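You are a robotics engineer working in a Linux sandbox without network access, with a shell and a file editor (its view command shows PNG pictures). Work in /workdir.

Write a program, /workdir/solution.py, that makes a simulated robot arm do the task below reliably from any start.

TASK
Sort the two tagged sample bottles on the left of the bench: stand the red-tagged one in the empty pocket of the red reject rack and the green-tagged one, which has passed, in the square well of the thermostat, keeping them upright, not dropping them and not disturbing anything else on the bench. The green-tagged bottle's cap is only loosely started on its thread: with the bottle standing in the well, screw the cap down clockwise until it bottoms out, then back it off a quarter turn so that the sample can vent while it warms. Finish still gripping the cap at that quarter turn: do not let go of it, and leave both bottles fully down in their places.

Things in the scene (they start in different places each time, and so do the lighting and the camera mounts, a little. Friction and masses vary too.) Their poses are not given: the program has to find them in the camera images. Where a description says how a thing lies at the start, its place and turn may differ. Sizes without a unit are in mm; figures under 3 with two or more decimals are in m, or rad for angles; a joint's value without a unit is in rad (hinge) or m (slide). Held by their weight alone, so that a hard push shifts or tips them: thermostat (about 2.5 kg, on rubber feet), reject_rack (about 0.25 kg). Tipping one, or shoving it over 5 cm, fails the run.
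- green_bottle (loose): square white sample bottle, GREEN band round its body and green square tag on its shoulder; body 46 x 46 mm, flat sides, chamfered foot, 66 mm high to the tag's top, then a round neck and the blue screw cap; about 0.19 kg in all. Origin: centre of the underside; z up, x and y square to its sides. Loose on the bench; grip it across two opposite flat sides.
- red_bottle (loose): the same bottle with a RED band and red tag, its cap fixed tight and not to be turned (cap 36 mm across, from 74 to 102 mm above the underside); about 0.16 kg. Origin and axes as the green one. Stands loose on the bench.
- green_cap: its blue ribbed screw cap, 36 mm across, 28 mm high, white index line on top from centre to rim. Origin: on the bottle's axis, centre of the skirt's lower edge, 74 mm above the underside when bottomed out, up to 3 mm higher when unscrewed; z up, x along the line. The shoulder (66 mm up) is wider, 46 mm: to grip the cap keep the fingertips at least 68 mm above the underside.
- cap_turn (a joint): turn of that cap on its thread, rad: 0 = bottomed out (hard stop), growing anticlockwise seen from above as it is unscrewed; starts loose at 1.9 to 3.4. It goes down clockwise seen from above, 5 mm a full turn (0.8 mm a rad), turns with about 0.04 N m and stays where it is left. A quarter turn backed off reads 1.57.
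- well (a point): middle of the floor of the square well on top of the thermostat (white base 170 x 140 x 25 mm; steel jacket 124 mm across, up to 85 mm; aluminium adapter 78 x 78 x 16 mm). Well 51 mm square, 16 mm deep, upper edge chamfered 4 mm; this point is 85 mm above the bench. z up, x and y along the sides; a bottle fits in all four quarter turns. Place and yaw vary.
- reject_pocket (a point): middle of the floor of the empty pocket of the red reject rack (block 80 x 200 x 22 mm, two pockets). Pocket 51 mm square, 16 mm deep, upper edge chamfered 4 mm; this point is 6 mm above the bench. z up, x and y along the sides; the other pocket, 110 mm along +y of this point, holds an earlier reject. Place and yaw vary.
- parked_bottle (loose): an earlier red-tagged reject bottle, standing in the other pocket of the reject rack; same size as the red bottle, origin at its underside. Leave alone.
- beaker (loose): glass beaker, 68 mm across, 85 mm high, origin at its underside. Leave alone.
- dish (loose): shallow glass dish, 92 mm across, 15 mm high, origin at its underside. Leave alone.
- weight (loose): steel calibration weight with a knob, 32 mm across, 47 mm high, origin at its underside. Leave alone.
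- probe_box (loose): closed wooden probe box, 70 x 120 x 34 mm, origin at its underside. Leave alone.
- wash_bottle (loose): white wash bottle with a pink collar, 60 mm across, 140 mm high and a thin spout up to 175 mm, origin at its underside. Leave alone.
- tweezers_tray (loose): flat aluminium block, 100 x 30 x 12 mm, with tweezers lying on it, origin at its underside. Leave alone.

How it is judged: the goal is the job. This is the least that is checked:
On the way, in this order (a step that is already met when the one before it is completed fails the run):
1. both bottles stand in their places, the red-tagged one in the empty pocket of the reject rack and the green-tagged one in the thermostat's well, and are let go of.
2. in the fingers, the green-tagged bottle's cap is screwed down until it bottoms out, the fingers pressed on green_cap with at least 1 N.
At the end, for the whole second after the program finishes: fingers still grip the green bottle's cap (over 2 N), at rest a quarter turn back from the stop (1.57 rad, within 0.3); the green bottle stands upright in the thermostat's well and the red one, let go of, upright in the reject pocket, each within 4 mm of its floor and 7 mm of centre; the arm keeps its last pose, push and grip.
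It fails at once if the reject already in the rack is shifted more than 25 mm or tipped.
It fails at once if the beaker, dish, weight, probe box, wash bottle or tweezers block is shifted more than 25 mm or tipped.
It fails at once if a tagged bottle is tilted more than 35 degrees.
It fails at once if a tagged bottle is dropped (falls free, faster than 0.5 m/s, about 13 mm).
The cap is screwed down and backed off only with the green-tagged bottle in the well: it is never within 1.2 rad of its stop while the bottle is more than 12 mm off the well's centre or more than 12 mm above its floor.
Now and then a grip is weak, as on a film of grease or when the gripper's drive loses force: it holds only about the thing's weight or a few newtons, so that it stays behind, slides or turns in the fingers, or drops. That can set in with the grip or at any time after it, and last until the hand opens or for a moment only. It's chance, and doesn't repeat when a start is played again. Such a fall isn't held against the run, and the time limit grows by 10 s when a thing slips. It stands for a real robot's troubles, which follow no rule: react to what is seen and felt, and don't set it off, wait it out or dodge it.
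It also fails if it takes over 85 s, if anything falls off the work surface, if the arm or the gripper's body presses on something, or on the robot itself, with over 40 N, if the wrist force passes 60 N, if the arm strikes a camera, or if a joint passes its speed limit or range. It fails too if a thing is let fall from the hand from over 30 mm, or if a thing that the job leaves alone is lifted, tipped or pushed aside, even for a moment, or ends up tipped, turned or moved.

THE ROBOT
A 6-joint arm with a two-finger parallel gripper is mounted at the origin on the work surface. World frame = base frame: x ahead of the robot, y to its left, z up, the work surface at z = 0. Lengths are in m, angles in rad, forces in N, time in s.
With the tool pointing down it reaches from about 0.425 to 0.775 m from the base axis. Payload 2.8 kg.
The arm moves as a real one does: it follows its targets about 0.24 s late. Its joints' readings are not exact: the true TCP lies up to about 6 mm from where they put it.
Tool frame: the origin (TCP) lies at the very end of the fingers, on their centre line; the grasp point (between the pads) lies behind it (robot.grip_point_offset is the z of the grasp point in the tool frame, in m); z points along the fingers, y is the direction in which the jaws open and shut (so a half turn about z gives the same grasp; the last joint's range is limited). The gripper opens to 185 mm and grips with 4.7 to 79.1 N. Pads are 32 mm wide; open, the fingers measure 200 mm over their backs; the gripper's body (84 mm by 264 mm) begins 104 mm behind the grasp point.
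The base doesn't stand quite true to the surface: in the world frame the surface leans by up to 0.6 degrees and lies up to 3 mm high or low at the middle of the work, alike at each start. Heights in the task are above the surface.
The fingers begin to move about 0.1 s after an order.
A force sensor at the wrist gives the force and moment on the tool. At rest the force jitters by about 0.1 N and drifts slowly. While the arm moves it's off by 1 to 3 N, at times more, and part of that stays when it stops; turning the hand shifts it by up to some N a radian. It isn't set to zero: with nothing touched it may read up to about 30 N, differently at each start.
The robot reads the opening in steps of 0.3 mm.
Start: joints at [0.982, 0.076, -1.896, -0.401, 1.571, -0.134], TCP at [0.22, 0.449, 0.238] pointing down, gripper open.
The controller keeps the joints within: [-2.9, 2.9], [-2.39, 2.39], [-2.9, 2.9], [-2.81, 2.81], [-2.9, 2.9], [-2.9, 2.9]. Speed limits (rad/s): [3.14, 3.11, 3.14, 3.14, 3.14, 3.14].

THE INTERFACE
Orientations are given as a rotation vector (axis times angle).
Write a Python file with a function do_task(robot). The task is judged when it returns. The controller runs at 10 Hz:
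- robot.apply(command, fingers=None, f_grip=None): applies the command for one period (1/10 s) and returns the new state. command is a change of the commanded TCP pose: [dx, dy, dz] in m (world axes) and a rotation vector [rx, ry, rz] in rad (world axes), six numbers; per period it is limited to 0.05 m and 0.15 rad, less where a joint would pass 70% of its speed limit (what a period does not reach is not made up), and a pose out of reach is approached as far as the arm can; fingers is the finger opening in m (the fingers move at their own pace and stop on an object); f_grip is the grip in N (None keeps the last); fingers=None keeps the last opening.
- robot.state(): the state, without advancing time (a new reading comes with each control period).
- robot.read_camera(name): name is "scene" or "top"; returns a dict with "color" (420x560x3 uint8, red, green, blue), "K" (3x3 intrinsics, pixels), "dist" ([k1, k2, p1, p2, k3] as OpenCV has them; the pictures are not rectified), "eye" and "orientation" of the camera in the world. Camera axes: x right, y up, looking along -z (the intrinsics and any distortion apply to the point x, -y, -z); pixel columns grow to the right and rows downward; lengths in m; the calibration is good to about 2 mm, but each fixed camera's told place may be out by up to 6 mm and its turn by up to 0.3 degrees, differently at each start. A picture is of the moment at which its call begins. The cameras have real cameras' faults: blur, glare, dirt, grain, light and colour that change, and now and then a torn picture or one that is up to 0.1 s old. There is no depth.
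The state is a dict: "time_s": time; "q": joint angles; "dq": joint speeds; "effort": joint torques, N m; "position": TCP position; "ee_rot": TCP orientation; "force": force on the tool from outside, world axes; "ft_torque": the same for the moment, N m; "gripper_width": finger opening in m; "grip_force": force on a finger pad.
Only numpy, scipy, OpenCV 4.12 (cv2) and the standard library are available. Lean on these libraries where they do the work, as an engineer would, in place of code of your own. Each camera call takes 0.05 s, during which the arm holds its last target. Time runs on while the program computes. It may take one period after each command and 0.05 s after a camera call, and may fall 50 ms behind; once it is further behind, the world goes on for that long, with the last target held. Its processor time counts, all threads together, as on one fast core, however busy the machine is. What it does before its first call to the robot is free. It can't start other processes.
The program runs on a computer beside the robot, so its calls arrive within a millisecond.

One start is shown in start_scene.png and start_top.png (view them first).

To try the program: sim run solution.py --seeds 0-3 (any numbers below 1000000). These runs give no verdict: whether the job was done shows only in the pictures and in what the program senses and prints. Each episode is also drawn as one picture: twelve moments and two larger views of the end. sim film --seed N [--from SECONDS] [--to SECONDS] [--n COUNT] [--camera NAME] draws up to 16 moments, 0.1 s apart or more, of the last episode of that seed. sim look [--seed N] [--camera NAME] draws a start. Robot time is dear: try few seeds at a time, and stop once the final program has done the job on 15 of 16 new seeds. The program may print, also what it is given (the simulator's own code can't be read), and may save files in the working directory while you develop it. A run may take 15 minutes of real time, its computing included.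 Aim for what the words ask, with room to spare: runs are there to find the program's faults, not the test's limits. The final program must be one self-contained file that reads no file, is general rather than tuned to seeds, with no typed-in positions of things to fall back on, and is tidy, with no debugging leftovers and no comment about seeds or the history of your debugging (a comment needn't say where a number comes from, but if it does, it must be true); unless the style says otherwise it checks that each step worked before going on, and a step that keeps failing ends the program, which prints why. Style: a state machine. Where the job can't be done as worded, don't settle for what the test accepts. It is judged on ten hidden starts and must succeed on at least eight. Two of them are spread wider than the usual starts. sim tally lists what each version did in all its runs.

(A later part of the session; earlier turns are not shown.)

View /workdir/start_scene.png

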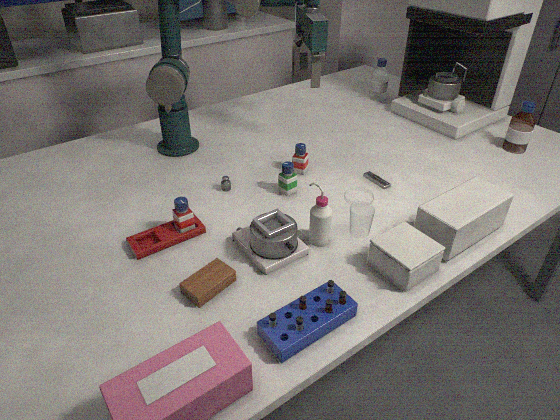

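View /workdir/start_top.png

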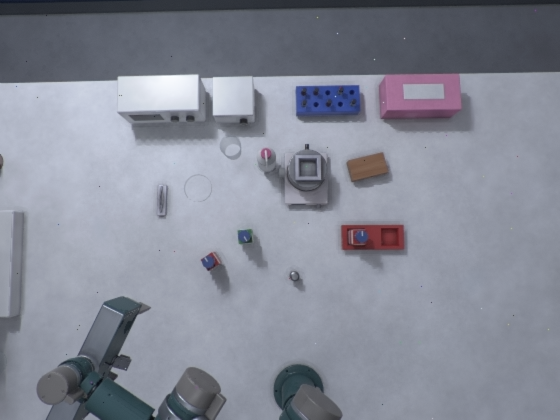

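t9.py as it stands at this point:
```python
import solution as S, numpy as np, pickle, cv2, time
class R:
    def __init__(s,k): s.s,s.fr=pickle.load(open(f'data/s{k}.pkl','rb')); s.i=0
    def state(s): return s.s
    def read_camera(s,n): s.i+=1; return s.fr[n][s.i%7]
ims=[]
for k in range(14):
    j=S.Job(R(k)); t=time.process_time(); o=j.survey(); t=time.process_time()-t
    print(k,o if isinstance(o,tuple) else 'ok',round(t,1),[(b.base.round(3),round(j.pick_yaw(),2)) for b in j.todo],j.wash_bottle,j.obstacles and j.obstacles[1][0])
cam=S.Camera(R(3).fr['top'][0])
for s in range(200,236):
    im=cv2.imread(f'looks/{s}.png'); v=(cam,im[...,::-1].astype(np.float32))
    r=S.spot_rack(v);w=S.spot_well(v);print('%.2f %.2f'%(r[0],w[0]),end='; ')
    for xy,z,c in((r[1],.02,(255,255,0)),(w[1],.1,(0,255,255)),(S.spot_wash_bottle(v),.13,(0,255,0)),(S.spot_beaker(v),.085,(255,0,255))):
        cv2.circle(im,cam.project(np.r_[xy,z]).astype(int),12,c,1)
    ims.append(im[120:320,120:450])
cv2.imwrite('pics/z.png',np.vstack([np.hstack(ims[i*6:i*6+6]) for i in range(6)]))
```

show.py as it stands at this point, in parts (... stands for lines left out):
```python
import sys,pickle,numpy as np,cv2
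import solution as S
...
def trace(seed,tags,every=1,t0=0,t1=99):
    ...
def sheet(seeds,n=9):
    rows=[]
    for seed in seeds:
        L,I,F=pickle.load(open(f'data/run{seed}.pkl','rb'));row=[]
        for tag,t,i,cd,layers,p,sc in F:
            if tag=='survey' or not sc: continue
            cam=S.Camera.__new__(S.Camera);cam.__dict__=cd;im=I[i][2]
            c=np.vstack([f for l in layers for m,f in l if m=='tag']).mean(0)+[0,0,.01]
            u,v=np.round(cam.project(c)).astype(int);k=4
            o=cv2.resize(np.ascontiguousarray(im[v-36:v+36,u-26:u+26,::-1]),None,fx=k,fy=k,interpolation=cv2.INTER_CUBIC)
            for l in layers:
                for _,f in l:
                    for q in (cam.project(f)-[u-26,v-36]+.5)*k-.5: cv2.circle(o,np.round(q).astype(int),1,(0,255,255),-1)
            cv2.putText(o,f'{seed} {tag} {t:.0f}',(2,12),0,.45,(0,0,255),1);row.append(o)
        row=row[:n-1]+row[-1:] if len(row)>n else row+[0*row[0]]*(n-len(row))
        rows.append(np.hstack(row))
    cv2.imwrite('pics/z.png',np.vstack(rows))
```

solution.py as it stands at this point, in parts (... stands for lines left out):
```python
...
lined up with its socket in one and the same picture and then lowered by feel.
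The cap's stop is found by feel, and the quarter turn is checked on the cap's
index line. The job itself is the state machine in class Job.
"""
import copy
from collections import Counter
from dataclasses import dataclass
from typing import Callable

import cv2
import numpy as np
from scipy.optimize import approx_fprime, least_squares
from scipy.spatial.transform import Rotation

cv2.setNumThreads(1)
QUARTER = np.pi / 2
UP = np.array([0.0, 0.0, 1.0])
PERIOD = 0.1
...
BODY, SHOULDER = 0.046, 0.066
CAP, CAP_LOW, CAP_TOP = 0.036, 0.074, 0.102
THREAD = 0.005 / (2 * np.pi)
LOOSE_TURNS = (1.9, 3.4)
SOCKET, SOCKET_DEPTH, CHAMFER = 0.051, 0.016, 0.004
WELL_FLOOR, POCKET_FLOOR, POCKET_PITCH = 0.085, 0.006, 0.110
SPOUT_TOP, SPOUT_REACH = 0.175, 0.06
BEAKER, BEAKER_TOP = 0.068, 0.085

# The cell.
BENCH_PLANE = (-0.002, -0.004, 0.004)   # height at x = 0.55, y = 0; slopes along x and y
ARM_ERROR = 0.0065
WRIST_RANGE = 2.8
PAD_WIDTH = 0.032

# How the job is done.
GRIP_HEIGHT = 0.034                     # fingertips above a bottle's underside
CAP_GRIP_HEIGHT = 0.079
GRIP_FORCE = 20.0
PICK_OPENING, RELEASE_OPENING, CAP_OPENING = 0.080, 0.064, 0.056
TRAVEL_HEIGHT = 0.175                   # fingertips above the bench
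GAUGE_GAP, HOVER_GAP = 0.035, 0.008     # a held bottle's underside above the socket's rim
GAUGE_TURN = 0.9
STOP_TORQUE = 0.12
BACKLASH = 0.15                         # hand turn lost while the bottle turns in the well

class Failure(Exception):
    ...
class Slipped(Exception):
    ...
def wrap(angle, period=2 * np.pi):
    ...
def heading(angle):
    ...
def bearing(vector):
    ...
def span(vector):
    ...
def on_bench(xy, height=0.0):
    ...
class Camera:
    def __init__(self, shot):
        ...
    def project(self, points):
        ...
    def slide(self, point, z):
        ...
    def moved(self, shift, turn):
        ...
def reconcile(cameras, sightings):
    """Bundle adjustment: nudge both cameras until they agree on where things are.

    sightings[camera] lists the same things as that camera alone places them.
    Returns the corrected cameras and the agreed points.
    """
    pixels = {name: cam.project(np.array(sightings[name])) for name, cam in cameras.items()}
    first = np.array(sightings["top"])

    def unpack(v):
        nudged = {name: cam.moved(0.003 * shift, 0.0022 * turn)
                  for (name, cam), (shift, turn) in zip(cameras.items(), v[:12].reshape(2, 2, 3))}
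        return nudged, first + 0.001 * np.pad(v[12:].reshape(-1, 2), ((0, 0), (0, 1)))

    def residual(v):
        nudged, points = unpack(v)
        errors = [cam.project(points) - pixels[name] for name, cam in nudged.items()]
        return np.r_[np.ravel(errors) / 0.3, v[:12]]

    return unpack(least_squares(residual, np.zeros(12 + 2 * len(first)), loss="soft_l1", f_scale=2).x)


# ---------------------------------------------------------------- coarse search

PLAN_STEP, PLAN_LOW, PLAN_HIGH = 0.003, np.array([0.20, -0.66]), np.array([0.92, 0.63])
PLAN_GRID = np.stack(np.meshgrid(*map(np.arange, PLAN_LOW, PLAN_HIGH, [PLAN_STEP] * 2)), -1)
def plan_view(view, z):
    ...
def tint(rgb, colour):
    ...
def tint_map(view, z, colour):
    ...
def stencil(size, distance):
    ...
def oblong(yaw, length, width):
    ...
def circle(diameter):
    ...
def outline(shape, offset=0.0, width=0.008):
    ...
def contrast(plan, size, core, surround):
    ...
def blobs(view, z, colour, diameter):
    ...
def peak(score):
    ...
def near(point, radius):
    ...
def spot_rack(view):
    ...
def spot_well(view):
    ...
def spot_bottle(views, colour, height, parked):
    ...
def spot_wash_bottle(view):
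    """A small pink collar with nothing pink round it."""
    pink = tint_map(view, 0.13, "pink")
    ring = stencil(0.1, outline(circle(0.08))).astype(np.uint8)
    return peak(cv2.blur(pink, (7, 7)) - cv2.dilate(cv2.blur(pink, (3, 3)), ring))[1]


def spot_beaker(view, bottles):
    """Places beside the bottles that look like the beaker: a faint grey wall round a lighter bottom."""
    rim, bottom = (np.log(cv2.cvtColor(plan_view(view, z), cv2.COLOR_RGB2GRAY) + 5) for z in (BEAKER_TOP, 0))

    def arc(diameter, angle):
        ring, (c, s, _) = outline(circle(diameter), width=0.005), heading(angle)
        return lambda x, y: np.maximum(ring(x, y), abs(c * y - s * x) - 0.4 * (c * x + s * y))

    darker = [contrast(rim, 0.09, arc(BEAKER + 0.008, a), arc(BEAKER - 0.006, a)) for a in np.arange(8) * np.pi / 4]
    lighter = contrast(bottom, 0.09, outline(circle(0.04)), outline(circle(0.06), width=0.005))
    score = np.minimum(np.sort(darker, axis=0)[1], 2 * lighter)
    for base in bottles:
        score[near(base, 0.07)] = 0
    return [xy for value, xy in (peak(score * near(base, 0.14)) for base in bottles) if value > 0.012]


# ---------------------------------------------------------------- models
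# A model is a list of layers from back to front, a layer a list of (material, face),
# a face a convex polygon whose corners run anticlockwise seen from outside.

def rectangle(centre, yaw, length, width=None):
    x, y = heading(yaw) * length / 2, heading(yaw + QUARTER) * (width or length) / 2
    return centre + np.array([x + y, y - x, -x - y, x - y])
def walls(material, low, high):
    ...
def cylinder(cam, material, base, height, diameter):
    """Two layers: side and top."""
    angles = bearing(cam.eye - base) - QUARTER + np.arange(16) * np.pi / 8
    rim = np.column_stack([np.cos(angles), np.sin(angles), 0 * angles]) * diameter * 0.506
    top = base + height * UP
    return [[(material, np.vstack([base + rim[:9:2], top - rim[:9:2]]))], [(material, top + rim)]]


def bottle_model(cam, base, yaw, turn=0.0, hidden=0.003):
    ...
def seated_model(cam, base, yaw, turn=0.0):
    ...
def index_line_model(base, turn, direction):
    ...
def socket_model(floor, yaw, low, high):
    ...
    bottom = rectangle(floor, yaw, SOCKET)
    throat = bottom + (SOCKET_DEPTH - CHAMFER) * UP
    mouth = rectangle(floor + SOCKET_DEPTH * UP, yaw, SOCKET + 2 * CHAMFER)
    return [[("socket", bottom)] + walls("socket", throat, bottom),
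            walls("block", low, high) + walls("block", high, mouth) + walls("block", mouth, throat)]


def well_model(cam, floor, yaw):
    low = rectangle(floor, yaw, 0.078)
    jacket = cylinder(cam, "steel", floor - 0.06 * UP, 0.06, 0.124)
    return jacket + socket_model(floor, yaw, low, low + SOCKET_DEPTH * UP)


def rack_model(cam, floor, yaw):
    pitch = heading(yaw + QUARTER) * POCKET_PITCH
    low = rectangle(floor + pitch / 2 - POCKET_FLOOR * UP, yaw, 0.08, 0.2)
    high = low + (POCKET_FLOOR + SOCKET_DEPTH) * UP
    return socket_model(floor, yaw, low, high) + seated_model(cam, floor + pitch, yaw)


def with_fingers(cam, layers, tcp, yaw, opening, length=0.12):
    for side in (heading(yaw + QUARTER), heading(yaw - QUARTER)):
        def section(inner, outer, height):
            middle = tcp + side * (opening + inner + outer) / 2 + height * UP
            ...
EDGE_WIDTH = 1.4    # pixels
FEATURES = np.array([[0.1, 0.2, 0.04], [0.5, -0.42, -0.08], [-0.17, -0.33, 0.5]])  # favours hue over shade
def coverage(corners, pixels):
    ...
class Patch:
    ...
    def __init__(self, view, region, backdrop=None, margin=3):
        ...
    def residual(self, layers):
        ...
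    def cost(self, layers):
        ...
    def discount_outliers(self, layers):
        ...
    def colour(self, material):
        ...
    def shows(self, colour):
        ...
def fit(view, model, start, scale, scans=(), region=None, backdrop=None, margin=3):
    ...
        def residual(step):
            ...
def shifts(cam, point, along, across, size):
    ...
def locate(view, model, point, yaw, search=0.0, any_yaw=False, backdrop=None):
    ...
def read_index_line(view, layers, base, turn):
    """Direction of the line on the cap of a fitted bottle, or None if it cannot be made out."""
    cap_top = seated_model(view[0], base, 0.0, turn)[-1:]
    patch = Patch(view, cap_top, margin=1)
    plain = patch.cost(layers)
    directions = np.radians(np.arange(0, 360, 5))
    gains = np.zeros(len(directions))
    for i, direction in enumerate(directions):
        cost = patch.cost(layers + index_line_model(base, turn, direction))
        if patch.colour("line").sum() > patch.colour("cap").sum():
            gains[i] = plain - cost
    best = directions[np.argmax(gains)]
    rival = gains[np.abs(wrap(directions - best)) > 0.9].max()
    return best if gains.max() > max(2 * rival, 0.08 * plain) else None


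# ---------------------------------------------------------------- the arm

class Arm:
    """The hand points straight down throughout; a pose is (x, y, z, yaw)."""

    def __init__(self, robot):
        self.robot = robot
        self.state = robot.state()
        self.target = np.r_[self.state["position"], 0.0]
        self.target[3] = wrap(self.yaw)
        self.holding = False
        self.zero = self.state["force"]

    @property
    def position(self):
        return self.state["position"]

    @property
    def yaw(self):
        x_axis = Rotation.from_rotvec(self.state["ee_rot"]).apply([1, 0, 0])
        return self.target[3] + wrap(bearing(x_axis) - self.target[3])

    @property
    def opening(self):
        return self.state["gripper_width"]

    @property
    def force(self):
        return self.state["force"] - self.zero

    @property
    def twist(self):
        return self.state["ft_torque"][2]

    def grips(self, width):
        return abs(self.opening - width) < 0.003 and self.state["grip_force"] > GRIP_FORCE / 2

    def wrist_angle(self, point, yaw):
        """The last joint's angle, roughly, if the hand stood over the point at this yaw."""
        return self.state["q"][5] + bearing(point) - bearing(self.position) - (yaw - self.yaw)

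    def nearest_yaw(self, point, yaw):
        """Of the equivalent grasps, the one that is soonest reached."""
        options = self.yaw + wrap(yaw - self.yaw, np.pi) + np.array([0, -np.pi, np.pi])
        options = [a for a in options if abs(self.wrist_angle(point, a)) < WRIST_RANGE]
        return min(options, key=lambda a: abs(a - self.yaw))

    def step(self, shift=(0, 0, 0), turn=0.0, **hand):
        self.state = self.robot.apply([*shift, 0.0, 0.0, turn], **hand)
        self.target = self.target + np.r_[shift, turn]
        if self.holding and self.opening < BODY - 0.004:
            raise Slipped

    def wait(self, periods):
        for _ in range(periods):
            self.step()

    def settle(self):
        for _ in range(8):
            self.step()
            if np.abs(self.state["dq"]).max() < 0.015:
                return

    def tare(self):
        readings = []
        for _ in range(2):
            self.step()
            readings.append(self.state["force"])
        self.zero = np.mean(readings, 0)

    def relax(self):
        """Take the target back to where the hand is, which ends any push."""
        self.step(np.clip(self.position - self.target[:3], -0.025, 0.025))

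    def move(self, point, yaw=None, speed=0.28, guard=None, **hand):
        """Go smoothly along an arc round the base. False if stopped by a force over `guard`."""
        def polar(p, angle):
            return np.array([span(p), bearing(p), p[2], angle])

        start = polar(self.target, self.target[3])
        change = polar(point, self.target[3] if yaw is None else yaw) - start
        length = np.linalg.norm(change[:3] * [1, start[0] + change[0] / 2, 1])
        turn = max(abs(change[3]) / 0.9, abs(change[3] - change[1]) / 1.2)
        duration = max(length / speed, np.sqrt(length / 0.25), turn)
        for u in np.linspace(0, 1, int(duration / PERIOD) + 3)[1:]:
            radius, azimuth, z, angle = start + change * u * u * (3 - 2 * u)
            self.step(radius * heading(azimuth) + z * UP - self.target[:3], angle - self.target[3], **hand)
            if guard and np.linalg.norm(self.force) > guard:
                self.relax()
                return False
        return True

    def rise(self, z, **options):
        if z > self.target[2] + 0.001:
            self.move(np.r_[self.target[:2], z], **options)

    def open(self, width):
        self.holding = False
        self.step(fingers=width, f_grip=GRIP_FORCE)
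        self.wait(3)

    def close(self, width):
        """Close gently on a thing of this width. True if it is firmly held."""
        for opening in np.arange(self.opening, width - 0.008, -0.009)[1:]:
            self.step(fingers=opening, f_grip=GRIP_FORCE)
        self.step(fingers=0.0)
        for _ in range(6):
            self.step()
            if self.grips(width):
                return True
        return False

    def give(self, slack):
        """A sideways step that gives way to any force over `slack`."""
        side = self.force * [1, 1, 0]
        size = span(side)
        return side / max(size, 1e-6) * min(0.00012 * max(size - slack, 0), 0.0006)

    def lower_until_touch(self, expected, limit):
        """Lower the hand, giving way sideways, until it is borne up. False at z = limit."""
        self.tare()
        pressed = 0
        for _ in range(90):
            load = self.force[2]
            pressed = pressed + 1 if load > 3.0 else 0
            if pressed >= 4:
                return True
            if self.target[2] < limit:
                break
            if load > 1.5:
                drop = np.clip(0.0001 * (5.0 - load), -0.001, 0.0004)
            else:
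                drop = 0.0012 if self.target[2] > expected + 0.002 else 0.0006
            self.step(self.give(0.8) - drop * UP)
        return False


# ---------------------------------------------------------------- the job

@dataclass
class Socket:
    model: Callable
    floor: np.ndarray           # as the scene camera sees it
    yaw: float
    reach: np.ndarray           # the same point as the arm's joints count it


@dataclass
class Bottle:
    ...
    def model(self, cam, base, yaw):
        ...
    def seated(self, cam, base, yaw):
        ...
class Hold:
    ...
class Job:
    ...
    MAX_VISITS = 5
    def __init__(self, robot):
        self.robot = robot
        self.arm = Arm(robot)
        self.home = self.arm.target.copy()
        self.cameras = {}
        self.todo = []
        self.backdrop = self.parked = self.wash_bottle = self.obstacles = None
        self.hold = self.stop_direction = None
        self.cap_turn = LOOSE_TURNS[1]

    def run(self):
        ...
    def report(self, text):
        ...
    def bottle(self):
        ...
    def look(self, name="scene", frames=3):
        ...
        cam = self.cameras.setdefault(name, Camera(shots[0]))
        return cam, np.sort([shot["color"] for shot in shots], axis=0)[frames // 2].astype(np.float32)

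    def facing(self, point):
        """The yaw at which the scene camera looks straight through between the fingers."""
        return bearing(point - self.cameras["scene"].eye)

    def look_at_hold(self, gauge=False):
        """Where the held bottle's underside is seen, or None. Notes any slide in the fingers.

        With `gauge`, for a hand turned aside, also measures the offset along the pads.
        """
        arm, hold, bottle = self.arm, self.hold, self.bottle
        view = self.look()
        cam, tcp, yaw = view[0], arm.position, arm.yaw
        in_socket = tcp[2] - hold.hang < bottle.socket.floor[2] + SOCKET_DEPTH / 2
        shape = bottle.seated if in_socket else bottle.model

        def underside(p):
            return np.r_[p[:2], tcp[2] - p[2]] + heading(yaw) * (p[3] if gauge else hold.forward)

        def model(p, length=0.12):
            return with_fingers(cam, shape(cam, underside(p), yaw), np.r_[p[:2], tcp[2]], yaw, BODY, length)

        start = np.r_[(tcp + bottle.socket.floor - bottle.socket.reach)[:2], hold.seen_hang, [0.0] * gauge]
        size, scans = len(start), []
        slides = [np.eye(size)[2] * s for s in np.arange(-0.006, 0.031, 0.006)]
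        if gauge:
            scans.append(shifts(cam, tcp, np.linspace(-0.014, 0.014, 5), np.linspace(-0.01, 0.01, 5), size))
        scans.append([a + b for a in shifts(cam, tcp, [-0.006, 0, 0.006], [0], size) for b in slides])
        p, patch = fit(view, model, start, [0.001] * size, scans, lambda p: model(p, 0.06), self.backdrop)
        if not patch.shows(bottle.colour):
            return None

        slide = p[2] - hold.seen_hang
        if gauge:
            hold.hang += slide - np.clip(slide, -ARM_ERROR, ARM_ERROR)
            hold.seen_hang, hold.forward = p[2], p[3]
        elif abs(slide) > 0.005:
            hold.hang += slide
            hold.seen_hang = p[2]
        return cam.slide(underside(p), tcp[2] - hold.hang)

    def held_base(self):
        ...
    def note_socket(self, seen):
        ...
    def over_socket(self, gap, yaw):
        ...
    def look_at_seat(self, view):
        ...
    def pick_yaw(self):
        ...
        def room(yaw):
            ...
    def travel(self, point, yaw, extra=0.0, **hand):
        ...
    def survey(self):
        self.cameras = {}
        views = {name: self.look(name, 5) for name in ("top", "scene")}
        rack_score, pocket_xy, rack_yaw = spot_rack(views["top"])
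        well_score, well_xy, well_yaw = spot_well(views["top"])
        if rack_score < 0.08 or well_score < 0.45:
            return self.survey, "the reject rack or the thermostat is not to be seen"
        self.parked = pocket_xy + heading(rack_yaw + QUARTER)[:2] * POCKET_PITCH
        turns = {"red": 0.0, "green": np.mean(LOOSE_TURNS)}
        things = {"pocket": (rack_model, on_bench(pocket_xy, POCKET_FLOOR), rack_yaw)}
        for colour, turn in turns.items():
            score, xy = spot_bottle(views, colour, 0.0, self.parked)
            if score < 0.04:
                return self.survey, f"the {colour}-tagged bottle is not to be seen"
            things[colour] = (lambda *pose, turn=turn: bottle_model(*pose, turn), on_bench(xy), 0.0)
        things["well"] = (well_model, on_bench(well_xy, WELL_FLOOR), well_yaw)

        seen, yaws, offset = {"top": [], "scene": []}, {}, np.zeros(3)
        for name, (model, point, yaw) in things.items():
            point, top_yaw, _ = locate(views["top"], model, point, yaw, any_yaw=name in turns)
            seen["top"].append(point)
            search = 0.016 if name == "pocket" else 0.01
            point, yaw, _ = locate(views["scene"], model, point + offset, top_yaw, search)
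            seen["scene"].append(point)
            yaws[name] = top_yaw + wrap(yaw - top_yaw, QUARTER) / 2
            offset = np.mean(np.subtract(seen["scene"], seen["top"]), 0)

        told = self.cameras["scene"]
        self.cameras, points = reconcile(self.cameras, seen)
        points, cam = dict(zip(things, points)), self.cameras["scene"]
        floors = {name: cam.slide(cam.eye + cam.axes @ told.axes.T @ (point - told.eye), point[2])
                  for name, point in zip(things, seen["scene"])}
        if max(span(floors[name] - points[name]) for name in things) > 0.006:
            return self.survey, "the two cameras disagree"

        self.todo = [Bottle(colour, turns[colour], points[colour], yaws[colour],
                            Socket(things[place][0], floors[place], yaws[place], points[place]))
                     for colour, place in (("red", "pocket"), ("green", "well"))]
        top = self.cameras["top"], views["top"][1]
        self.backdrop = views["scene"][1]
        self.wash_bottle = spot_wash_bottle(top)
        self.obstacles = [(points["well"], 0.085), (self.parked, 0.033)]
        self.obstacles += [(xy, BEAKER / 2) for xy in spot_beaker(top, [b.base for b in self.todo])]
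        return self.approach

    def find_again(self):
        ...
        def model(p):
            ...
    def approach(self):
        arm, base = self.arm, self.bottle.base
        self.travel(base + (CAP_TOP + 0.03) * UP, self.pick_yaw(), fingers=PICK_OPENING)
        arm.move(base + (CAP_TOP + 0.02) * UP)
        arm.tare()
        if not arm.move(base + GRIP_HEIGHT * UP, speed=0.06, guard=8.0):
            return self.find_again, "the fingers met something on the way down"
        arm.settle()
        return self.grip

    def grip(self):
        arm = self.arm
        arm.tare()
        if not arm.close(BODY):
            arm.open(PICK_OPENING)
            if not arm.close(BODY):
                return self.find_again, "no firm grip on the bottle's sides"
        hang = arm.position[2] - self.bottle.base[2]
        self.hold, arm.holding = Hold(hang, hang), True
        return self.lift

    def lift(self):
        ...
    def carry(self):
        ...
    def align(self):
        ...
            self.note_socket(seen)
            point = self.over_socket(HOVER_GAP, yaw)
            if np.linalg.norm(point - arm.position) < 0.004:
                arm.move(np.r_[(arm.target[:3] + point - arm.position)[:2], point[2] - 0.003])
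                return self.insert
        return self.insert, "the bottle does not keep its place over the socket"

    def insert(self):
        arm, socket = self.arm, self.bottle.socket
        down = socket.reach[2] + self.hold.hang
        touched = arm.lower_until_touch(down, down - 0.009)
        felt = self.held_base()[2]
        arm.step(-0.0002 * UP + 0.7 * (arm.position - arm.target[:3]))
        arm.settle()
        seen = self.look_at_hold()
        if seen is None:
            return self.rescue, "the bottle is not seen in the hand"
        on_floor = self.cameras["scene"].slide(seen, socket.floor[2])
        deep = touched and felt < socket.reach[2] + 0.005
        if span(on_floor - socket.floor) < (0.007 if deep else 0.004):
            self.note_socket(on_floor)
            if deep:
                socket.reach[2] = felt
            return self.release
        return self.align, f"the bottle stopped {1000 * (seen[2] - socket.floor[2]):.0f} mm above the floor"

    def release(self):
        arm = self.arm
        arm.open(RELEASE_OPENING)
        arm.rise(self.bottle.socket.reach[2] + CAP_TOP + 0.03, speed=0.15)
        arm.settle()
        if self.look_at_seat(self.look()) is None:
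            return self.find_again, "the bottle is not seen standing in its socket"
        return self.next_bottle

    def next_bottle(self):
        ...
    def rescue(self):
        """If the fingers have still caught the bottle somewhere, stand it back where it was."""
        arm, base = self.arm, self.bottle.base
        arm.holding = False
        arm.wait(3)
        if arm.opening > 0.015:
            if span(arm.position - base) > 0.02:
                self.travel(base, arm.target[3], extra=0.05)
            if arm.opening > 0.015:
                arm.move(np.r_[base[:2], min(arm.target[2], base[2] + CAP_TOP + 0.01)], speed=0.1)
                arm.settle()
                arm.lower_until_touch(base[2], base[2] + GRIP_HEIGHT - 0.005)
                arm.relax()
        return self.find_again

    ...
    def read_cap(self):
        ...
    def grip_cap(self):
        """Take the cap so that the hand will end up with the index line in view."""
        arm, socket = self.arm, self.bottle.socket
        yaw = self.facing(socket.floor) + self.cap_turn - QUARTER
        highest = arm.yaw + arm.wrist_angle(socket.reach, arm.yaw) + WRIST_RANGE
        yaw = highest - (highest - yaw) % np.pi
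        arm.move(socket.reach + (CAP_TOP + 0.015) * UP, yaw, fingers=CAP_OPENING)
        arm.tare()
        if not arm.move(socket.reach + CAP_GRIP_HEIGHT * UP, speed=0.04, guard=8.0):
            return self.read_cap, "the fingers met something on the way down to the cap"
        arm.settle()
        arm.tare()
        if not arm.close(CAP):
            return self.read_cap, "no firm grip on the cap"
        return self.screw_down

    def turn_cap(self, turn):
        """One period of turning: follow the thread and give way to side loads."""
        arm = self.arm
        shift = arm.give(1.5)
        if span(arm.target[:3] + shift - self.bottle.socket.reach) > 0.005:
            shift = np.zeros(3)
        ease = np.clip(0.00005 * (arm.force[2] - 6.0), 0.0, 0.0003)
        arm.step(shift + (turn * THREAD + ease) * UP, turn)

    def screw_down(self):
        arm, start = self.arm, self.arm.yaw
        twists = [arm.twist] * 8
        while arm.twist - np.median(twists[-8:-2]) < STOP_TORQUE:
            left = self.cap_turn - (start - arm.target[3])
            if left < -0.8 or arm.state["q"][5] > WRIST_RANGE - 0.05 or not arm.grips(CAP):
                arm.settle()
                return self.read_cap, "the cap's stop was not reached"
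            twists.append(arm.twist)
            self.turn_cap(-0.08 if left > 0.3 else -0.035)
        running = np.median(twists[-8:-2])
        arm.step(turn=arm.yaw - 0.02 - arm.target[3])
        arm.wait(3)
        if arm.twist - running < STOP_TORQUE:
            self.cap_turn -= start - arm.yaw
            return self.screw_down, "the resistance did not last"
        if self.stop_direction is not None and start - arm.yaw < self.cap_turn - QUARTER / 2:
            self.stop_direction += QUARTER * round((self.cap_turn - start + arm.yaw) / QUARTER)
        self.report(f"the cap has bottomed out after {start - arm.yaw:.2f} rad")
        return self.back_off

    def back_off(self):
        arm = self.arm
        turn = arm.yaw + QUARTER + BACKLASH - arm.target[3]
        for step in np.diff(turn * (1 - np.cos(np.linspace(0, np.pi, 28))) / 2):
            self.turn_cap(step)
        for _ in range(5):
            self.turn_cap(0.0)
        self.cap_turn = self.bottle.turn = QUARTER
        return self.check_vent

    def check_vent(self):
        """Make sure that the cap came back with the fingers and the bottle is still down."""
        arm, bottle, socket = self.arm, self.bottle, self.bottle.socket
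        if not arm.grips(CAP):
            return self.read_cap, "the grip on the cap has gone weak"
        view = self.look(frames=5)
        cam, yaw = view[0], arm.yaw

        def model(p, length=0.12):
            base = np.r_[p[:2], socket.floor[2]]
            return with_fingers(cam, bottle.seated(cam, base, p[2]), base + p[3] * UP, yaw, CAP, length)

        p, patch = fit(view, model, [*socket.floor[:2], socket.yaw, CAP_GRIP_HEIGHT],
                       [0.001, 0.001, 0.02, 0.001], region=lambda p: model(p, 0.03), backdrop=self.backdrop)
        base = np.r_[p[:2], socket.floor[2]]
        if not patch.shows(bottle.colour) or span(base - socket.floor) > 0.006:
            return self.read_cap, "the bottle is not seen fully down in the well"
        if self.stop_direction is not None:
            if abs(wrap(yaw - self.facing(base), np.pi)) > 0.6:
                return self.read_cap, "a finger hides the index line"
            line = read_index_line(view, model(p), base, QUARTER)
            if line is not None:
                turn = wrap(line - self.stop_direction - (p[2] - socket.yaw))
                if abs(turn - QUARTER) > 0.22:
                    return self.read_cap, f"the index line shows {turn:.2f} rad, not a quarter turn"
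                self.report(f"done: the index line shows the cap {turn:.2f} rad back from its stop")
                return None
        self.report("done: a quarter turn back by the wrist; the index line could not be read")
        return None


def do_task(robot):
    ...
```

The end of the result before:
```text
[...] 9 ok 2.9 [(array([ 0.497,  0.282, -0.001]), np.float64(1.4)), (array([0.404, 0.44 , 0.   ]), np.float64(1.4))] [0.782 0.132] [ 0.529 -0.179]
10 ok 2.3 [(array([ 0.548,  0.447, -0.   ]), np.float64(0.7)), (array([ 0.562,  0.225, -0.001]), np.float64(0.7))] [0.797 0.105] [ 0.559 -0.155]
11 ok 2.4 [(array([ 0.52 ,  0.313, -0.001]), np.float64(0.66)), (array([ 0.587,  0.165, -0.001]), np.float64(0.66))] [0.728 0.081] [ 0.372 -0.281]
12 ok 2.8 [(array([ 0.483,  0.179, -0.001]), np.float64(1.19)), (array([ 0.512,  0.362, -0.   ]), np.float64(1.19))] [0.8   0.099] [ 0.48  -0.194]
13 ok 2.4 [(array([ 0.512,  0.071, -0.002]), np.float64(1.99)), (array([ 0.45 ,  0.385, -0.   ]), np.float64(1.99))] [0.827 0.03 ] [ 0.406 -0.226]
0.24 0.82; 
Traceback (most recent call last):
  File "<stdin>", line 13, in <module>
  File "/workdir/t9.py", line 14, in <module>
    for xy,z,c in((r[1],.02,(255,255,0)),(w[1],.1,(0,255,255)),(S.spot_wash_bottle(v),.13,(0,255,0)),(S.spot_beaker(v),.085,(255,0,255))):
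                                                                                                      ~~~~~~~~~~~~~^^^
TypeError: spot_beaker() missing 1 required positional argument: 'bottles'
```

```bash
cd /workdir; export OMP_NUM_THREADS=1 OPENBLAS_NUM_THREADS=1; cat > t10.py <<'E'
from show import *
class R:
    def __init__(s,k): s.s,s.fr=pickle.load(open(f'data/s{k}.pkl','rb')); s.i=0
    def state(s): return s.s
    def read_camera(s,n): s.i+=1; return s.fr[n][s.i%7]
if __name__=='__main__':
  O=[];rows=[]
  for k in range(14):
    j=S.Job(R(k));j.survey();o=[]
    for b in j.todo:
        d=b.socket.floor-b.socket.reach;a=j.facing(b.socket.floor);o+=[d@S.heading(a),d@S.heading(a+S.QUARTER)]
    v=j.look(frames=7);cam=v[0];so=b.socket
    m=lambda p:S.well_model(cam,np.r_[p[:2],so.floor[2]],p[2])
    p,pa=S.fit(v,m,[*so.floor[:2],so.yaw],[.001,.001,.02],region=lambda p:m(p)[2:],margin=2)
    d=np.r_[p[:2],0]-so.reach;o+=[d@S.heading(a),d@S.heading(a+S.QUARTER)]
    def m2(p):
        f=np.r_[p[:2],so.floor[2]]; low=S.rectangle(f,p[2],p[6])
        return S.cylinder(cam,'steel',f-p[3]*S.UP,p[3]+p[4],p[5])+S.socket_model(f,p[2],low,low+.016*S.UP)
    p,pa=S.fit(v,m2,[*so.floor[:2],so.yaw,.06,0,.124,.078],[.001,.001,.02,.001,.001,.001,.001])
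    d=np.r_[p[:2],0]-so.reach;o+=[d@S.heading(a),d@S.heading(a+S.QUARTER),*p[3:]]
    print(k,(np.array(o)*1e3).round(1));O.append(o)
    u,w=pa.pixels.astype(int); A=np.zeros((420,560,3));B=A.copy();Yi=np.linalg.inv(S.FEATURES).T
    A[w,u]=pa.values@Yi;B[w,u]=(pa.values-pa.errors)@Yi
    cu,cv_=int(u.mean()),int(w.mean())
    rows.append(np.vstack([cv2.resize(np.clip(X[cv_-30:cv_+30,cu-30:cu+30,::-1],0,255).astype(np.uint8),None,fx=4.5,fy=4.5,interpolation=0) for X in (A,B)]))
  print(np.mean(O,0)*1e3,np.std(O,0)*1e3)
  cv2.imwrite('pics/z.png',np.vstack([np.hstack(rows[:7]),np.hstack(rows[7:])]))
E
python3 t10.py
```

View /workdir/pics/z.png

```text
0 [  0.6  -0.2  -1.9   0.5   0.5   0.2   0.2   0.5  66.9  -2.1 122.7  78.2]
1 [ -0.5   0.4   0.7  -0.    0.3   0.2   0.3   0.1  71.3   0.6 120.5  78.8]
2 [ -0.3  -0.1  -0.1   0.    1.4  -0.6   1.6  -0.7  67.8  -0.4 118.9  76.7]
3 [  0.6  -0.2  -2.4   0.   -1.5  -1.   -3.7   0.   60.    3.5 123.1  73.3]
4 [  0.    0.3  -1.   -0.5  -0.1  -0.8   0.1  -0.6  70.4  -2.1 120.9  78.3]
5 [ -0.1   0.2  -0.2  -0.5   0.1  -0.6   0.2  -0.4  77.3  -2.3 120.4  78.3]
6 [  0.2   0.1  -0.1  -0.4  -0.1  -0.5  -0.5  -0.4  53.9   1.4 120.5  77.6]
7 [  1.    0.1  -1.1   0.4  -0.5  -0.2  -2.9   1.2  57.6   1.8 126.   72.5]
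8 [  1.    0.1  -1.6  -1.1  -1.9  -0.3  -4.6  -1.2  58.9   4.1 123.1  85.8]
9 [ -0.   -0.3  -1.4   0.6  -0.9   0.9  -1.9  -0.2  73.6   0.7 121.4  74.6]
10 [ -0.    0.1  -1.   -0.4  -1.5  -0.2  -1.5  -0.5  70.8   0.4 119.4  78.8]
11 [  1.2   0.   -5.1  -0.4  -5.9  -0.3  -4.3  -0.4  62.8   4.4 124.1  83.3]
12 [ -0.1   0.2   0.3  -0.2   1.4  -0.3   1.   -0.5  64.1  -2.  124.9  77. ]
13 [ -0.1  -0.5  -0.3   1.4   2.3  -0.7   5.2   0.8  78.   -2.1 118.8  75.5]
[  0.24    0.013  -1.091  -0.036  -0.449  -0.299  -0.774  -0.171  66.674   0.426 121.761  77.753] [0.514 0.243 1.386 0.597 1.901 0.468 2.553 0.609 7.156 2.31  2.18  3.4  ]
```

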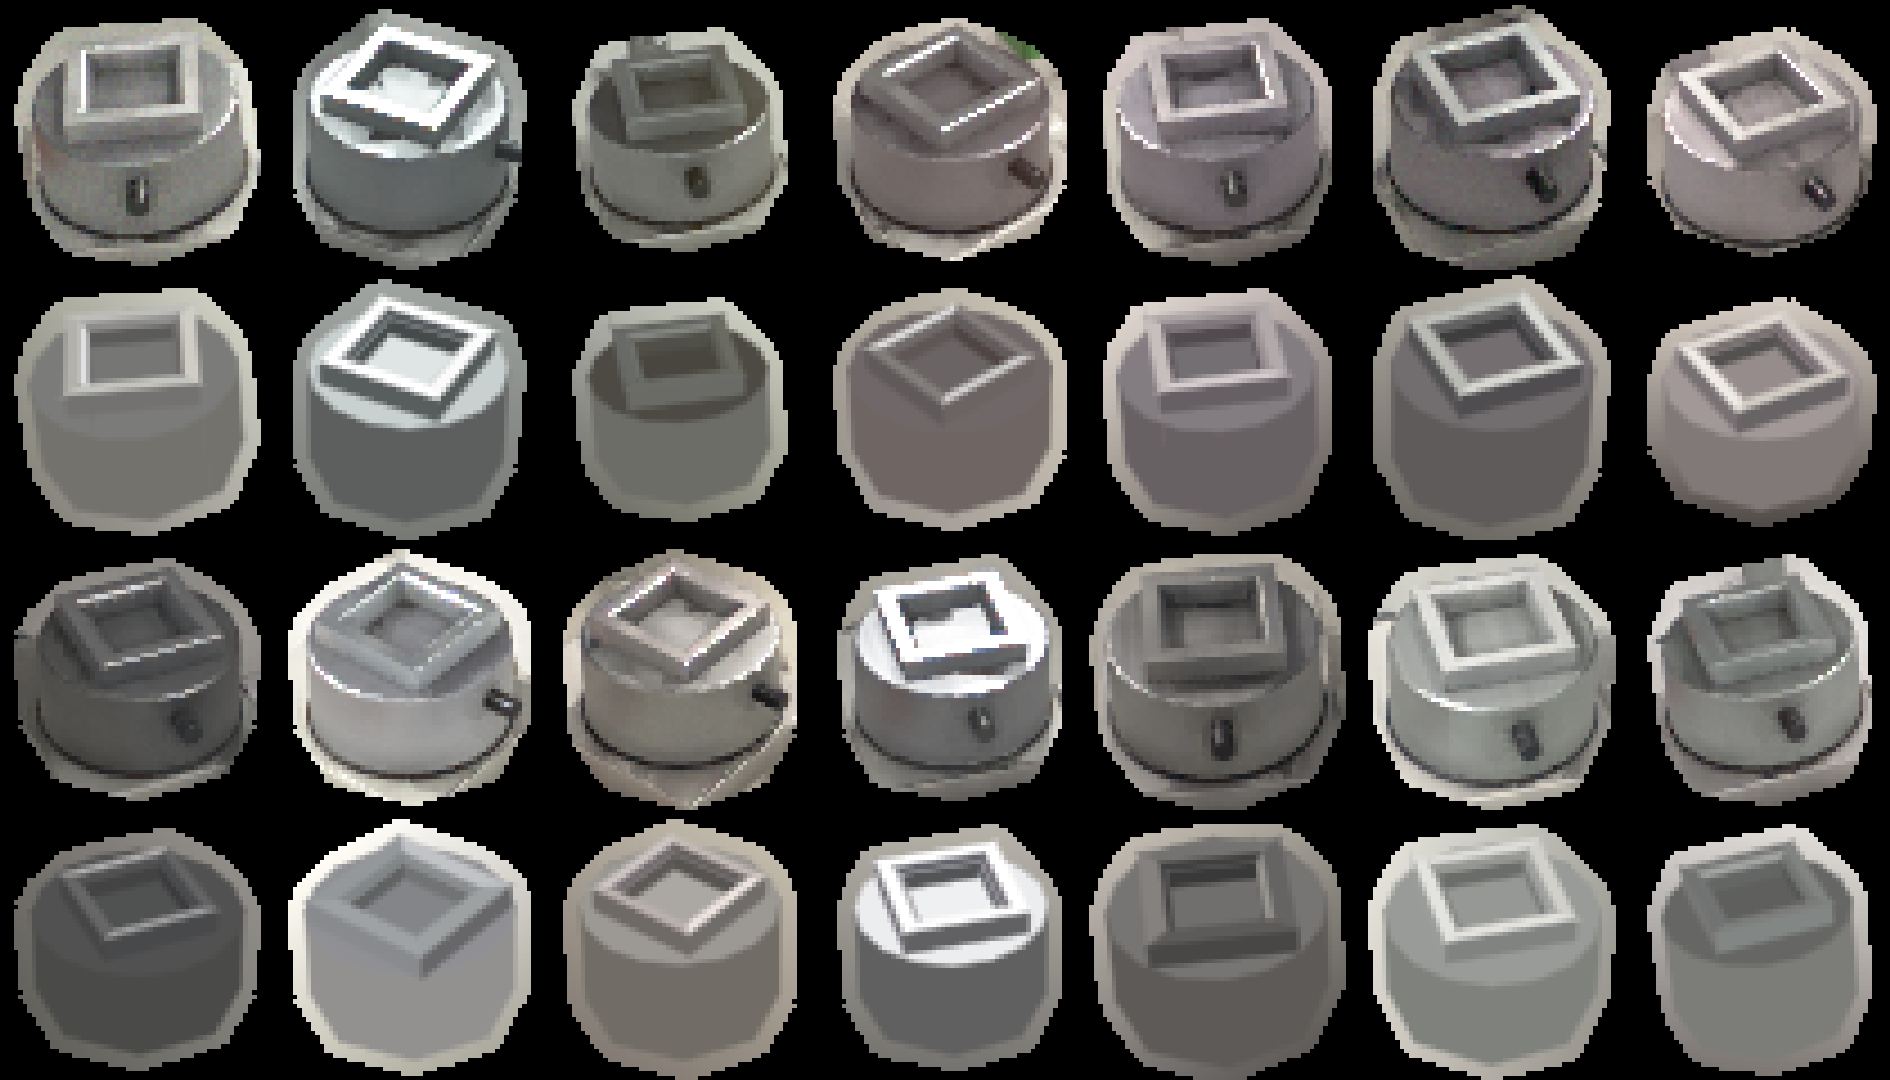

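```bash
cd /workdir; export OMP_NUM_THREADS=1 OPENBLAS_NUM_THREADS=1; sed -i 's/np.vstack(\[base + rim\[:9:2\], top - rim\[:9:2\]\])/np.vstack([base + rim[:9], top - rim[:9]])/' solution.py; cat > t11.py <<'E'
from t10 import *
UP=S.UP
def wm(cam,f,yaw,d=.124,h=.0035,dr=.127,b=.0015,z0=.06):
    low=S.rectangle(f,yaw,.078);mid=low+(.016-b)*UP;high=S.rectangle(f+.016*UP,yaw,.078-2*b)
    m=S.socket_model(f,yaw,mid,high); m[1]=S.walls('block',low,mid)+m[1]
    return S.cylinder(cam,'seal',f-z0*UP,h,dr)+S.cylinder(cam,'steel',f-(z0-h)*UP,z0-h,d)+[S.cylinder(cam,'bevel',f,0,d)[1],S.cylinder(cam,'steel',f,0,d-.006)[1]]+m
S.well_model=wm
O=[]
for k in range(14):
    j=S.Job(R(k));j.survey();o=[]
    for b in j.todo:
        d=b.socket.floor-b.socket.reach;a=j.facing(b.socket.floor);o+=[d@S.heading(a),d@S.heading(a+S.QUARTER)]
    v=j.look(frames=7);cam=v[0];so=b.socket
    p,pa=S.fit(v,lambda p:wm(cam,np.r_[p[:2],so.floor[2]],*p[2:]),[*so.floor[:2],so.yaw,.124,.0035,.127,.0015,.06],[.001,.001,.02]+[.0005]*5)
    d=np.r_[p[:2],0]-so.reach;o+=[d@S.heading(a),d@S.heading(a+S.QUARTER),*p[3:],*so.reach[:2]]
    print(k,(np.array(o)*1e3).round(1));O.append(o)
print(np.mean(O,0)*1e3,np.std(O,0)*1e3)
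E
python3 t11.py
```

```text
0 [  -0.3   -0.     0.4    0.4   -0.2    0.4  121.4    7.4  125.8    1.6   59.9  538.6 -163.6]
1 [ -0.6   0.4   1.2   0.    0.2   0.4 116.6   7.7 124.2  -0.3  60.1 635.8  24.7]
2 [ -0.6  -0.1   0.9  -0.1   0.2  -0.3 120.4   5.7 125.8   1.5  59.8 469.4  17.4]
3 [ -0.1   0.    2.3  -0.1   1.7  -0.1 123.3   5.1 126.4   2.4  59.2 625.9 -11.2]
4 [ -0.2   0.4  -0.2  -0.8  -0.8  -0.9 121.8   9.5 125.4   1.7  61.4 568.5 -42.4]
5 [ -0.5   0.3   1.6  -0.3  -0.5  -0.9 119.4   5.  124.8  -0.3  60.1 669.1  13. ]
6 [  0.2   0.2   0.3  -0.6  -1.1  -0.1 120.3   6.  126.5   0.3  57.9 611.   28.6]
7 [  0.1   0.4   1.6   0.4   1.6   0.5 124.1   4.3 128.6   2.4  58.  633.6  23.1]
8 [ -0.3   0.2   2.4  -0.6   1.2  -0.5 122.1   4.3 127.4   1.   58.8 640.5 -45.5]
9 [ -0.7  -0.1   1.1   0.2  -1.7   0.5 117.4   9.3 126.9   2.3  63.5 591.2 -10.3]
10 [ -0.5  -0.    0.6  -0.    0.2  -0.1 117.5   6.1 123.5  -0.4  60.9 584.8  17.4]
11 [  -0.2    0.3    0.3   -0.1   -2.7    0.2  120.     6.9  126.2   -0.7   57.5  621.6 -119.3]
12 [ -0.6   0.3   1.4  -0.1   0.2   0.5 122.2   4.6 125.9   1.5  58.4 678.8 -44.7]
13 [ -0.7  -0.3   1.7   1.    0.7   0.9 122.3   6.5 126.3   0.9  60.6 511.4 -92.1]
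[ -0.365   0.144   1.121  -0.057  -0.08    0.017 120.625   6.308 125.985   0.986  59.721 598.577 -28.901] [ 0.276  0.22   0.741  0.448  1.194  0.522  2.197  1.628  1.243  1.059  1.53  57.483 57.7  ]
```

```bash
cd /workdir; export OMP_NUM_THREADS=1 OPENBLAS_NUM_THREADS=1; cat > ed.py <<'E'
s=open('solution.py').read()
def rep(a,b):
    global s
    assert s.count(a)==1,(s.count(a),a)
    s=s.replace(a,b)
def between(a,b,new):
    global s
    i=s.index(a); j=s.index(b,i); s=s[:i]+new+s[j:]
def save(): open('solution.py','w').write(s)
E
python3 - <<'E'
from ed import *
between('def spot_beaker','# ---------------------------------------------------------------- models','''def spot_beaker(view, bottles):
    """Places beside the bottles that look like the beaker: a disc a little darker all round its rim."""
    grey = np.log(cv2.cvtColor(plan_view(view, BEAKER_TOP), cv2.COLOR_RGB2GRAY) + 5)

    def arc(diameter, angle):
        ring, (c, s, _) = outline(circle(diameter), width=0.005), heading(angle)
        return lambda x, y: np.maximum(ring(x, y), abs(c * y - s * x) - 0.27 * (c * x + s * y))

    steps = [contrast(grey, 0.09, arc(BEAKER + 0.008, a), arc(BEAKER - 0.006, a)) for a in np.arange(12) * np.pi / 6]
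    score = np.sort(steps, axis=0)[2]
    for base in bottles:
        score[near(base, 0.075)] = 0
    return [xy for value, xy in (peak(score * near(base, 0.13)) for base in bottles) if value > 0.015]


''')
between('def well_model','def rack_model','''def well_model(cam, floor, yaw):
    """Black seal, jacket with its bright edge, and the bevelled adapter, as they look in the pictures."""
    seal = cylinder(cam, "seal", floor - 0.06 * UP, 0.006, 0.126)
    jacket = cylinder(cam, "steel", floor - 0.054 * UP, 0.054, 0.121)[:1]
    lid = [cylinder(cam, "edge", floor, 0.0, 0.121)[1], cylinder(cam, "steel", floor, 0.0, 0.115)[1]]
    low = rectangle(floor, yaw, 0.078)
    bevel = low + (SOCKET_DEPTH - 0.001) * UP
    inside, block = socket_model(floor, yaw, bevel, rectangle(floor + SOCKET_DEPTH * UP, yaw, 0.076))
    return seal + jacket + lid + [inside, walls("block", low, bevel) + block]


''')
between('        told = self.cameras["scene"]','        top = self.cameras["top"], views','''        self.cameras, points, disagreement = reconcile(self.cameras, seen)
        if disagreement > 2.0:
            return self.survey, "the two cameras disagree"
        points = dict(zip(things, points))
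        self.todo = [Bottle(colour, turns[colour], points[colour], yaws[colour],
                            Socket(points[place], yaws[place], points[place].copy()))
                     for colour, place in (("red", "pocket"), ("green", "well"))]
''')
rep("    model: Callable\n","");rep("from typing import Callable\n","")
rep("# as the scene camera sees it","# as the cameras see it")
rep("Returns the corrected cameras and the agreed points.","Returns the corrected cameras, the agreed points and the worst error in pixels.")
rep('''    return unpack(least_squares(residual, np.zeros(12 + 2 * len(first)), loss="soft_l1", f_scale=2).x)
''','''    solution = least_squares(residual, np.zeros(12 + 2 * len(first)))
    return *unpack(solution.x), 0.3 * np.abs(solution.fun[:-12]).max()
''')
rep("ARM_ERROR = 0.0065\n","TIP_RISE = 0.006                        # the fingertips are seen this much higher than the joints tell\nSENSOR_LEVER = 0.27                     # from the wrist sensor to the fingertips\n")
rep("= 0.080, 0.064, 0.056","= 0.072, 0.064, 0.056")
rep("slide - np.clip(slide, -ARM_ERROR, ARM_ERROR)","slide if abs(slide) > 0.005 else 0.0")
rep('''        if gauge:
            hold.hang += slide if abs(slide) > 0.005 else 0.0
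            hold.seen_hang, hold.forward = p[2], p[3]
        elif abs(slide) > 0.005:
            hold.hang += slide
            hold.seen_hang = p[2]
''','''        if abs(slide) > 0.005:
            hold.hang += slide
            hold.seen_hang = p[2]
        if gauge:
            hold.seen_hang, hold.forward = p[2], p[3]
''')
rep("Hold(hang, hang), True","Hold(hang, hang + TIP_RISE), True")
rep('''        arm.move(base + (CAP_TOP + 0.02) * UP)
        arm.tare()
        if not arm.move(base + GRIP_HEIGHT * UP, speed=0.06, guard=8.0):
''','''        arm.move(base + (CAP_TOP + 0.02) * UP)
        arm.settle()
        base = base - self.look_at_fingers()
        arm.move(base + (CAP_TOP + 0.015) * UP)
        arm.tare()
        if not arm.move(base + GRIP_HEIGHT * UP, speed=0.06, guard=8.0):
''')
rep('''    def look_at_hold(''','''    def look_at_fingers(self):
        """How far the open fingers are seen, sideways, from where the joints put them."""
        arm, view = self.arm, self.look()
        cam, tcp, yaw = view[0], arm.position + TIP_RISE * UP, arm.yaw

        def model(p, length=0.12):
            return with_fingers(cam, [], tcp + np.r_[p, 0.0], yaw, arm.opening, length)

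        scan = shifts(cam, tcp, [-0.008, 0, 0.008], np.linspace(-0.008, 0.008, 5), 2)
        offset, _ = fit(view, model, [0, 0], [0.001] * 2, [scan], lambda p: model(p, 0.06), self.backdrop)
        return np.r_[offset, 0.0] if span(offset) < 0.014 else np.zeros(3)

    def look_at_hold(''')
between('    def lower_until_touch','# ---------------------------------------------------------------- the job','''    def lower_until_touch(self, expected, limit):
        """Lower the hand, slowly near the expected height, until it is borne up.

        Returns the force and moment of the touch, or None if there is none down to the limit.
        """
        self.tare()
        moment = self.state["ft_torque"]
        while self.target[2] > limit:
            drop = 0.001 if self.target[2] > expected + 0.001 else 0.0004
            self.step(self.give(0.8) - drop * UP)
            if self.force[2] > 3.5:
                touch = self.force, self.state["ft_torque"] - moment
                self.relax()
                return touch
        return None


''')
between('    def insert(self):','    def release','''    def insert(self):
        arm, socket = self.arm, self.bottle.socket
        down = socket.reach[2] + self.hold.hang
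        touch = arm.lower_until_touch(down, down - 0.007)
        felt = self.held_base()[2]
        arm.wait(2)
        seen = self.look_at_hold()
        if seen is None:
            return self.rescue, "the bottle is not seen in the hand"
        on_floor = self.cameras["scene"].slide(seen, socket.floor[2])
        deep = touch is not None and felt < socket.reach[2] + 0.004
        if span(on_floor - socket.floor) < (0.007 if deep else 0.004):
            self.note_socket(on_floor)
            return self.release
        if touch is not None and span(seen - socket.floor) < 0.004:
            # It looks lined up and yet catches: aim away from the edge that touched.
            force, moment = touch
            edge = np.cross(UP, moment) - (SENSOR_LEVER + self.hold.hang) * force * [1, 1, 0]
            socket.floor = socket.floor - 0.002 * edge / span(edge)
        self.note_socket(seen)
        return self.align, f"the bottle stopped {1000 * (seen[2] - socket.floor[2]):.0f} mm above the floor"

''')
rep("base[2] + GRIP_HEIGHT - 0.005)\n                arm.relax()\n","base[2] + GRIP_HEIGHT - 0.005)\n")
between('        ease = np.clip','    def screw_down','''        excess = arm.force[2] - np.clip(arm.force[2], 0.0, 8.0)
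        ease = np.clip(0.00004 * excess, -0.001 - self.eased, 0.001 - self.eased)
        self.eased += ease
        arm.step(shift + (turn * THREAD + ease) * UP, turn)

''')
rep("        self.cap_turn = LOOSE_TURNS[1]\n","        self.cap_turn = LOOSE_TURNS[1]\n        self.eased = 0.0\n")
rep('''"no firm grip on the cap"
''','''"no firm grip on the cap"
        self.eased = 0.0
''')
rep("give way to side loads.","give way a little to loads.")
between('        arm.step(turn=arm.yaw - 0.02','        if self.stop_direction is not None and start','''        arm.step(turn=arm.yaw - 0.03 - arm.target[3])
        lasted = arm.twist - running > STOP_TORQUE
        arm.wait(3)
        if not lasted:
            self.cap_turn -= start - arm.yaw
            return self.screw_down, "the resistance did not last"
''')
rep("-0.08 if left > 0.3 else -0.035","-0.08 if left > 0.3 else -0.03")
rep('''        for _ in range(5):
            self.turn_cap(0.0)
''','''        arm.wait(2)
        borne = min(arm.force[2], 1.0) + 3.0
        for _ in range(15):
            if arm.force[2] > borne:
                break
            arm.step(-0.0002 * UP)
        arm.wait(2)
''')
rep('''    def back_off(self):
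''','''    def back_off(self):
        """Turn back a quarter, then press lightly so that the bottle rests on the well's floor."""
''')
rep("socket.yaw, CAP_GRIP_HEIGHT],","socket.yaw, CAP_GRIP_HEIGHT + TIP_RISE],")
save()
E
cat >> devtail.py <<'E'
_lf=Job.look_at_fingers
def lf(self):
    r=_lf(self); self.report('  fingers %s at %s yaw %.2f'%((_F[-1][5]*1e3).round(1),self.arm.position[:2].round(2),self.arm.yaw)); return r
Job.look_at_fingers=lf
_cv=Job.check_vent
def cv(self):
    r=_cv(self); p=_F[-1][5]; s=self.bottle.socket
    self.report('  vent off %s yaw %.2f h %.1f F %s wander %s'%(((p[:2]-s.floor[:2])*1e3).round(1),p[2]-s.yaw,p[3]*1e3,self.arm.force.round(1),((self.arm.position-s.reach)*1e3).round(1))); return r
cv.__name__='check_vent'; Job.check_vent=cv
E
sed -i "s/            c=np.vstack(\[f for l in layers for m,f in l if m=='tag'\])/            c=np.vstack([f for l in layers for m,f in l if m in('tag','pad')])/" show.py
python3 - <<'E'
from t10 import *
cam=S.Camera(pickle.load(open('data/s3.pkl','rb'))[1]['top'][0])
def bp(u,v):
    P=np.dstack([S.PLAN_GRID,np.full(S.PLAN_GRID.shape[:2],.1)]);d=np.linalg.norm(cam.project(P)-[u+120,v+120],axis=-1);return S.peak(-d)[1]
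for s,bs in((233,[(68,83),(80,116)]),(229,[(89,86),(68,131)]),(204,[(50,140),(148,113)]),(200,[(62,110),(100,132)])):
    im=cv2.imread(f'looks/{s}.png'); v=(cam,im[...,::-1].astype(np.float32));bs=[bp(*b) for b in bs]
    print(s,[(np.round(cam.project(np.r_[b,.085])-[120,120]),[round(S.span(b-x),3) for x in bs]) for b in S.spot_beaker(v,bs)])
E=[]
for k in range(14):
    j=S.Job(R(k));r=j.survey();v=j.look(frames=5);b=j.todo[0]
    base,yaw,_=S.locate(v,b.model,b.base,b.yaw);l=S.read_index_line(v,b.model(v[0],base,yaw),base,0)
    E.append(S.wrap(l-yaw,S.QUARTER) if l is not None else np.nan);print(k,r.__name__,len(j.obstacles)-2,E[-1])
print(np.nanstd(E))
E
```

```text
233 [(array([98., 83.]), [np.float64(0.09), np.float64(0.115)]), (array([98., 83.]), [np.float64(0.09), np.float64(0.115)])]
229 [(array([108.,  70.]), [np.float64(0.076), np.float64(0.226)]), (array([105., 132.]), [np.float64(0.151), np.float64(0.114)])]
204 [(array([ 55., 164.]), [np.float64(0.076), np.float64(0.329)]), (array([190., 118.]), [np.float64(0.436), np.float64(0.13)])]
200 [(array([ 65., 146.]), [np.float64(0.111), np.float64(0.12)]), (array([ 65., 146.]), [np.float64(0.111), np.float64(0.12)])]
0 approach 1 -0.014914228963272214
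1 approach 1 0.015454305649211797
2 approach 2 -0.008423468616887142
3 approach 2 0.11251248912040612
4 approach 1 -0.05919392427471415
5 approach 1 0.049452843579865124
6 approach 1 0.026387575973865207
7 approach 1 0.09169954165380734
8 approach 1 0.14886000407058297
9 approach 0 -0.07430717682321308
10 approach 2 -0.02346663249531744
11 approach 1 -0.04843751669953633
12 approach 0 -0.1527603973152054
13 approach 1 -0.08864852430080994
0.08016520510777293
```

```bash
cd /workdir; export OMP_NUM_THREADS=1 OPENBLAS_NUM_THREADS=1; python3 - <<'E'
from ed import *
rep("score[near(base, 0.075)]","score[near(base, 0.085)]")
rep('''"""Places beside the bottles that look like the beaker: a disc a little darker all round its rim."""''','''"""Places beside the bottles that may be the beaker: discs a little darker all round their rim."""''')
save()
from t10 import *
data=[]
for k in range(14):
    j=S.Job(R(k));r=j.survey();v=j.look(frames=5);b=j.todo[0]
    base,yaw,_=S.locate(v,b.model,b.base,b.yaw); data.append((v,b,base,yaw))
for refit in(0,1):
 for h in(.001,.0016,.0022,.003):
  def ilm(base,turn,d): return [[("line",S.rectangle(base+(.102+turn*S.THREAD+h)*S.UP+.0095*S.heading(d),d,.016,.003))]]
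  S.index_line_model=ilm;E=[]
  for v,b,base,yaw in data:
    l=S.read_index_line(v,b.model(v[0],base,yaw),base,0)
    if refit and l is not None:
        def m(p): B=np.r_[p[:2],base[2]]; return b.model(v[0],B,yaw)+ilm(B,0,p[2])
        l=S.fit(v,m,[*base[:2],l],[.001,.001,.1],region=lambda p:m(p)[-2:-1],margin=2)[0][2]
    E.append(S.wrap(l-yaw,S.QUARTER) if l is not None else np.nan)
  print(refit,h,np.round(E,2),np.sqrt(np.nanmean(np.square(E))))
E
```

```text
0 0.001 [ 0.16 -0.16 -0.01  0.03 -0.06 -0.04 -0.15  0.09 -0.03  0.01 -0.02 -0.05  0.02 -0.  ] 0.08061458741297116
0 0.0016 [ 0.07 -0.07 -0.01  0.03 -0.06  0.05 -0.06  0.09  0.06  0.01 -0.02 -0.05 -0.07 -0.09] 0.05865839186757688
0 0.0022 [-0.01  0.02 -0.01  0.11 -0.06  0.05  0.03  0.09  0.15 -0.07 -0.02 -0.05 -0.15 -0.09] 0.0801863598960823
0 0.003 [-0.1   0.1  -0.1   0.11 -0.06  0.14  0.11  0.18   nan -0.16 -0.02  0.04 -0.33 -0.18] 0.14575576147306693
1 0.001 [ 0.17 -0.21  0.06 -0.1  -0.04 -0.09 -0.23 -0.04 -0.08  0.06  0.   -0.06  0.17  0.  ] 0.11736656513857052
1 0.0016 [ 0.12 -0.15  0.03 -0.07 -0.05 -0.04 -0.17  0.01 -0.03  0.02  0.01 -0.04  0.06 -0.03] 0.07749813544935288
1 0.0022 [ 0.06 -0.08 -0.   -0.02 -0.06  0.02 -0.08  0.06  0.01 -0.03  0.01 -0.03 -0.03 -0.07] 0.04710583793003038
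1 0.003 [-0.03  0.02 -0.03  0.03 -0.06  0.08  0.01  0.11   nan -0.07  0.01 -0.02 -0.14 -0.12] 0.07105779244549833
```

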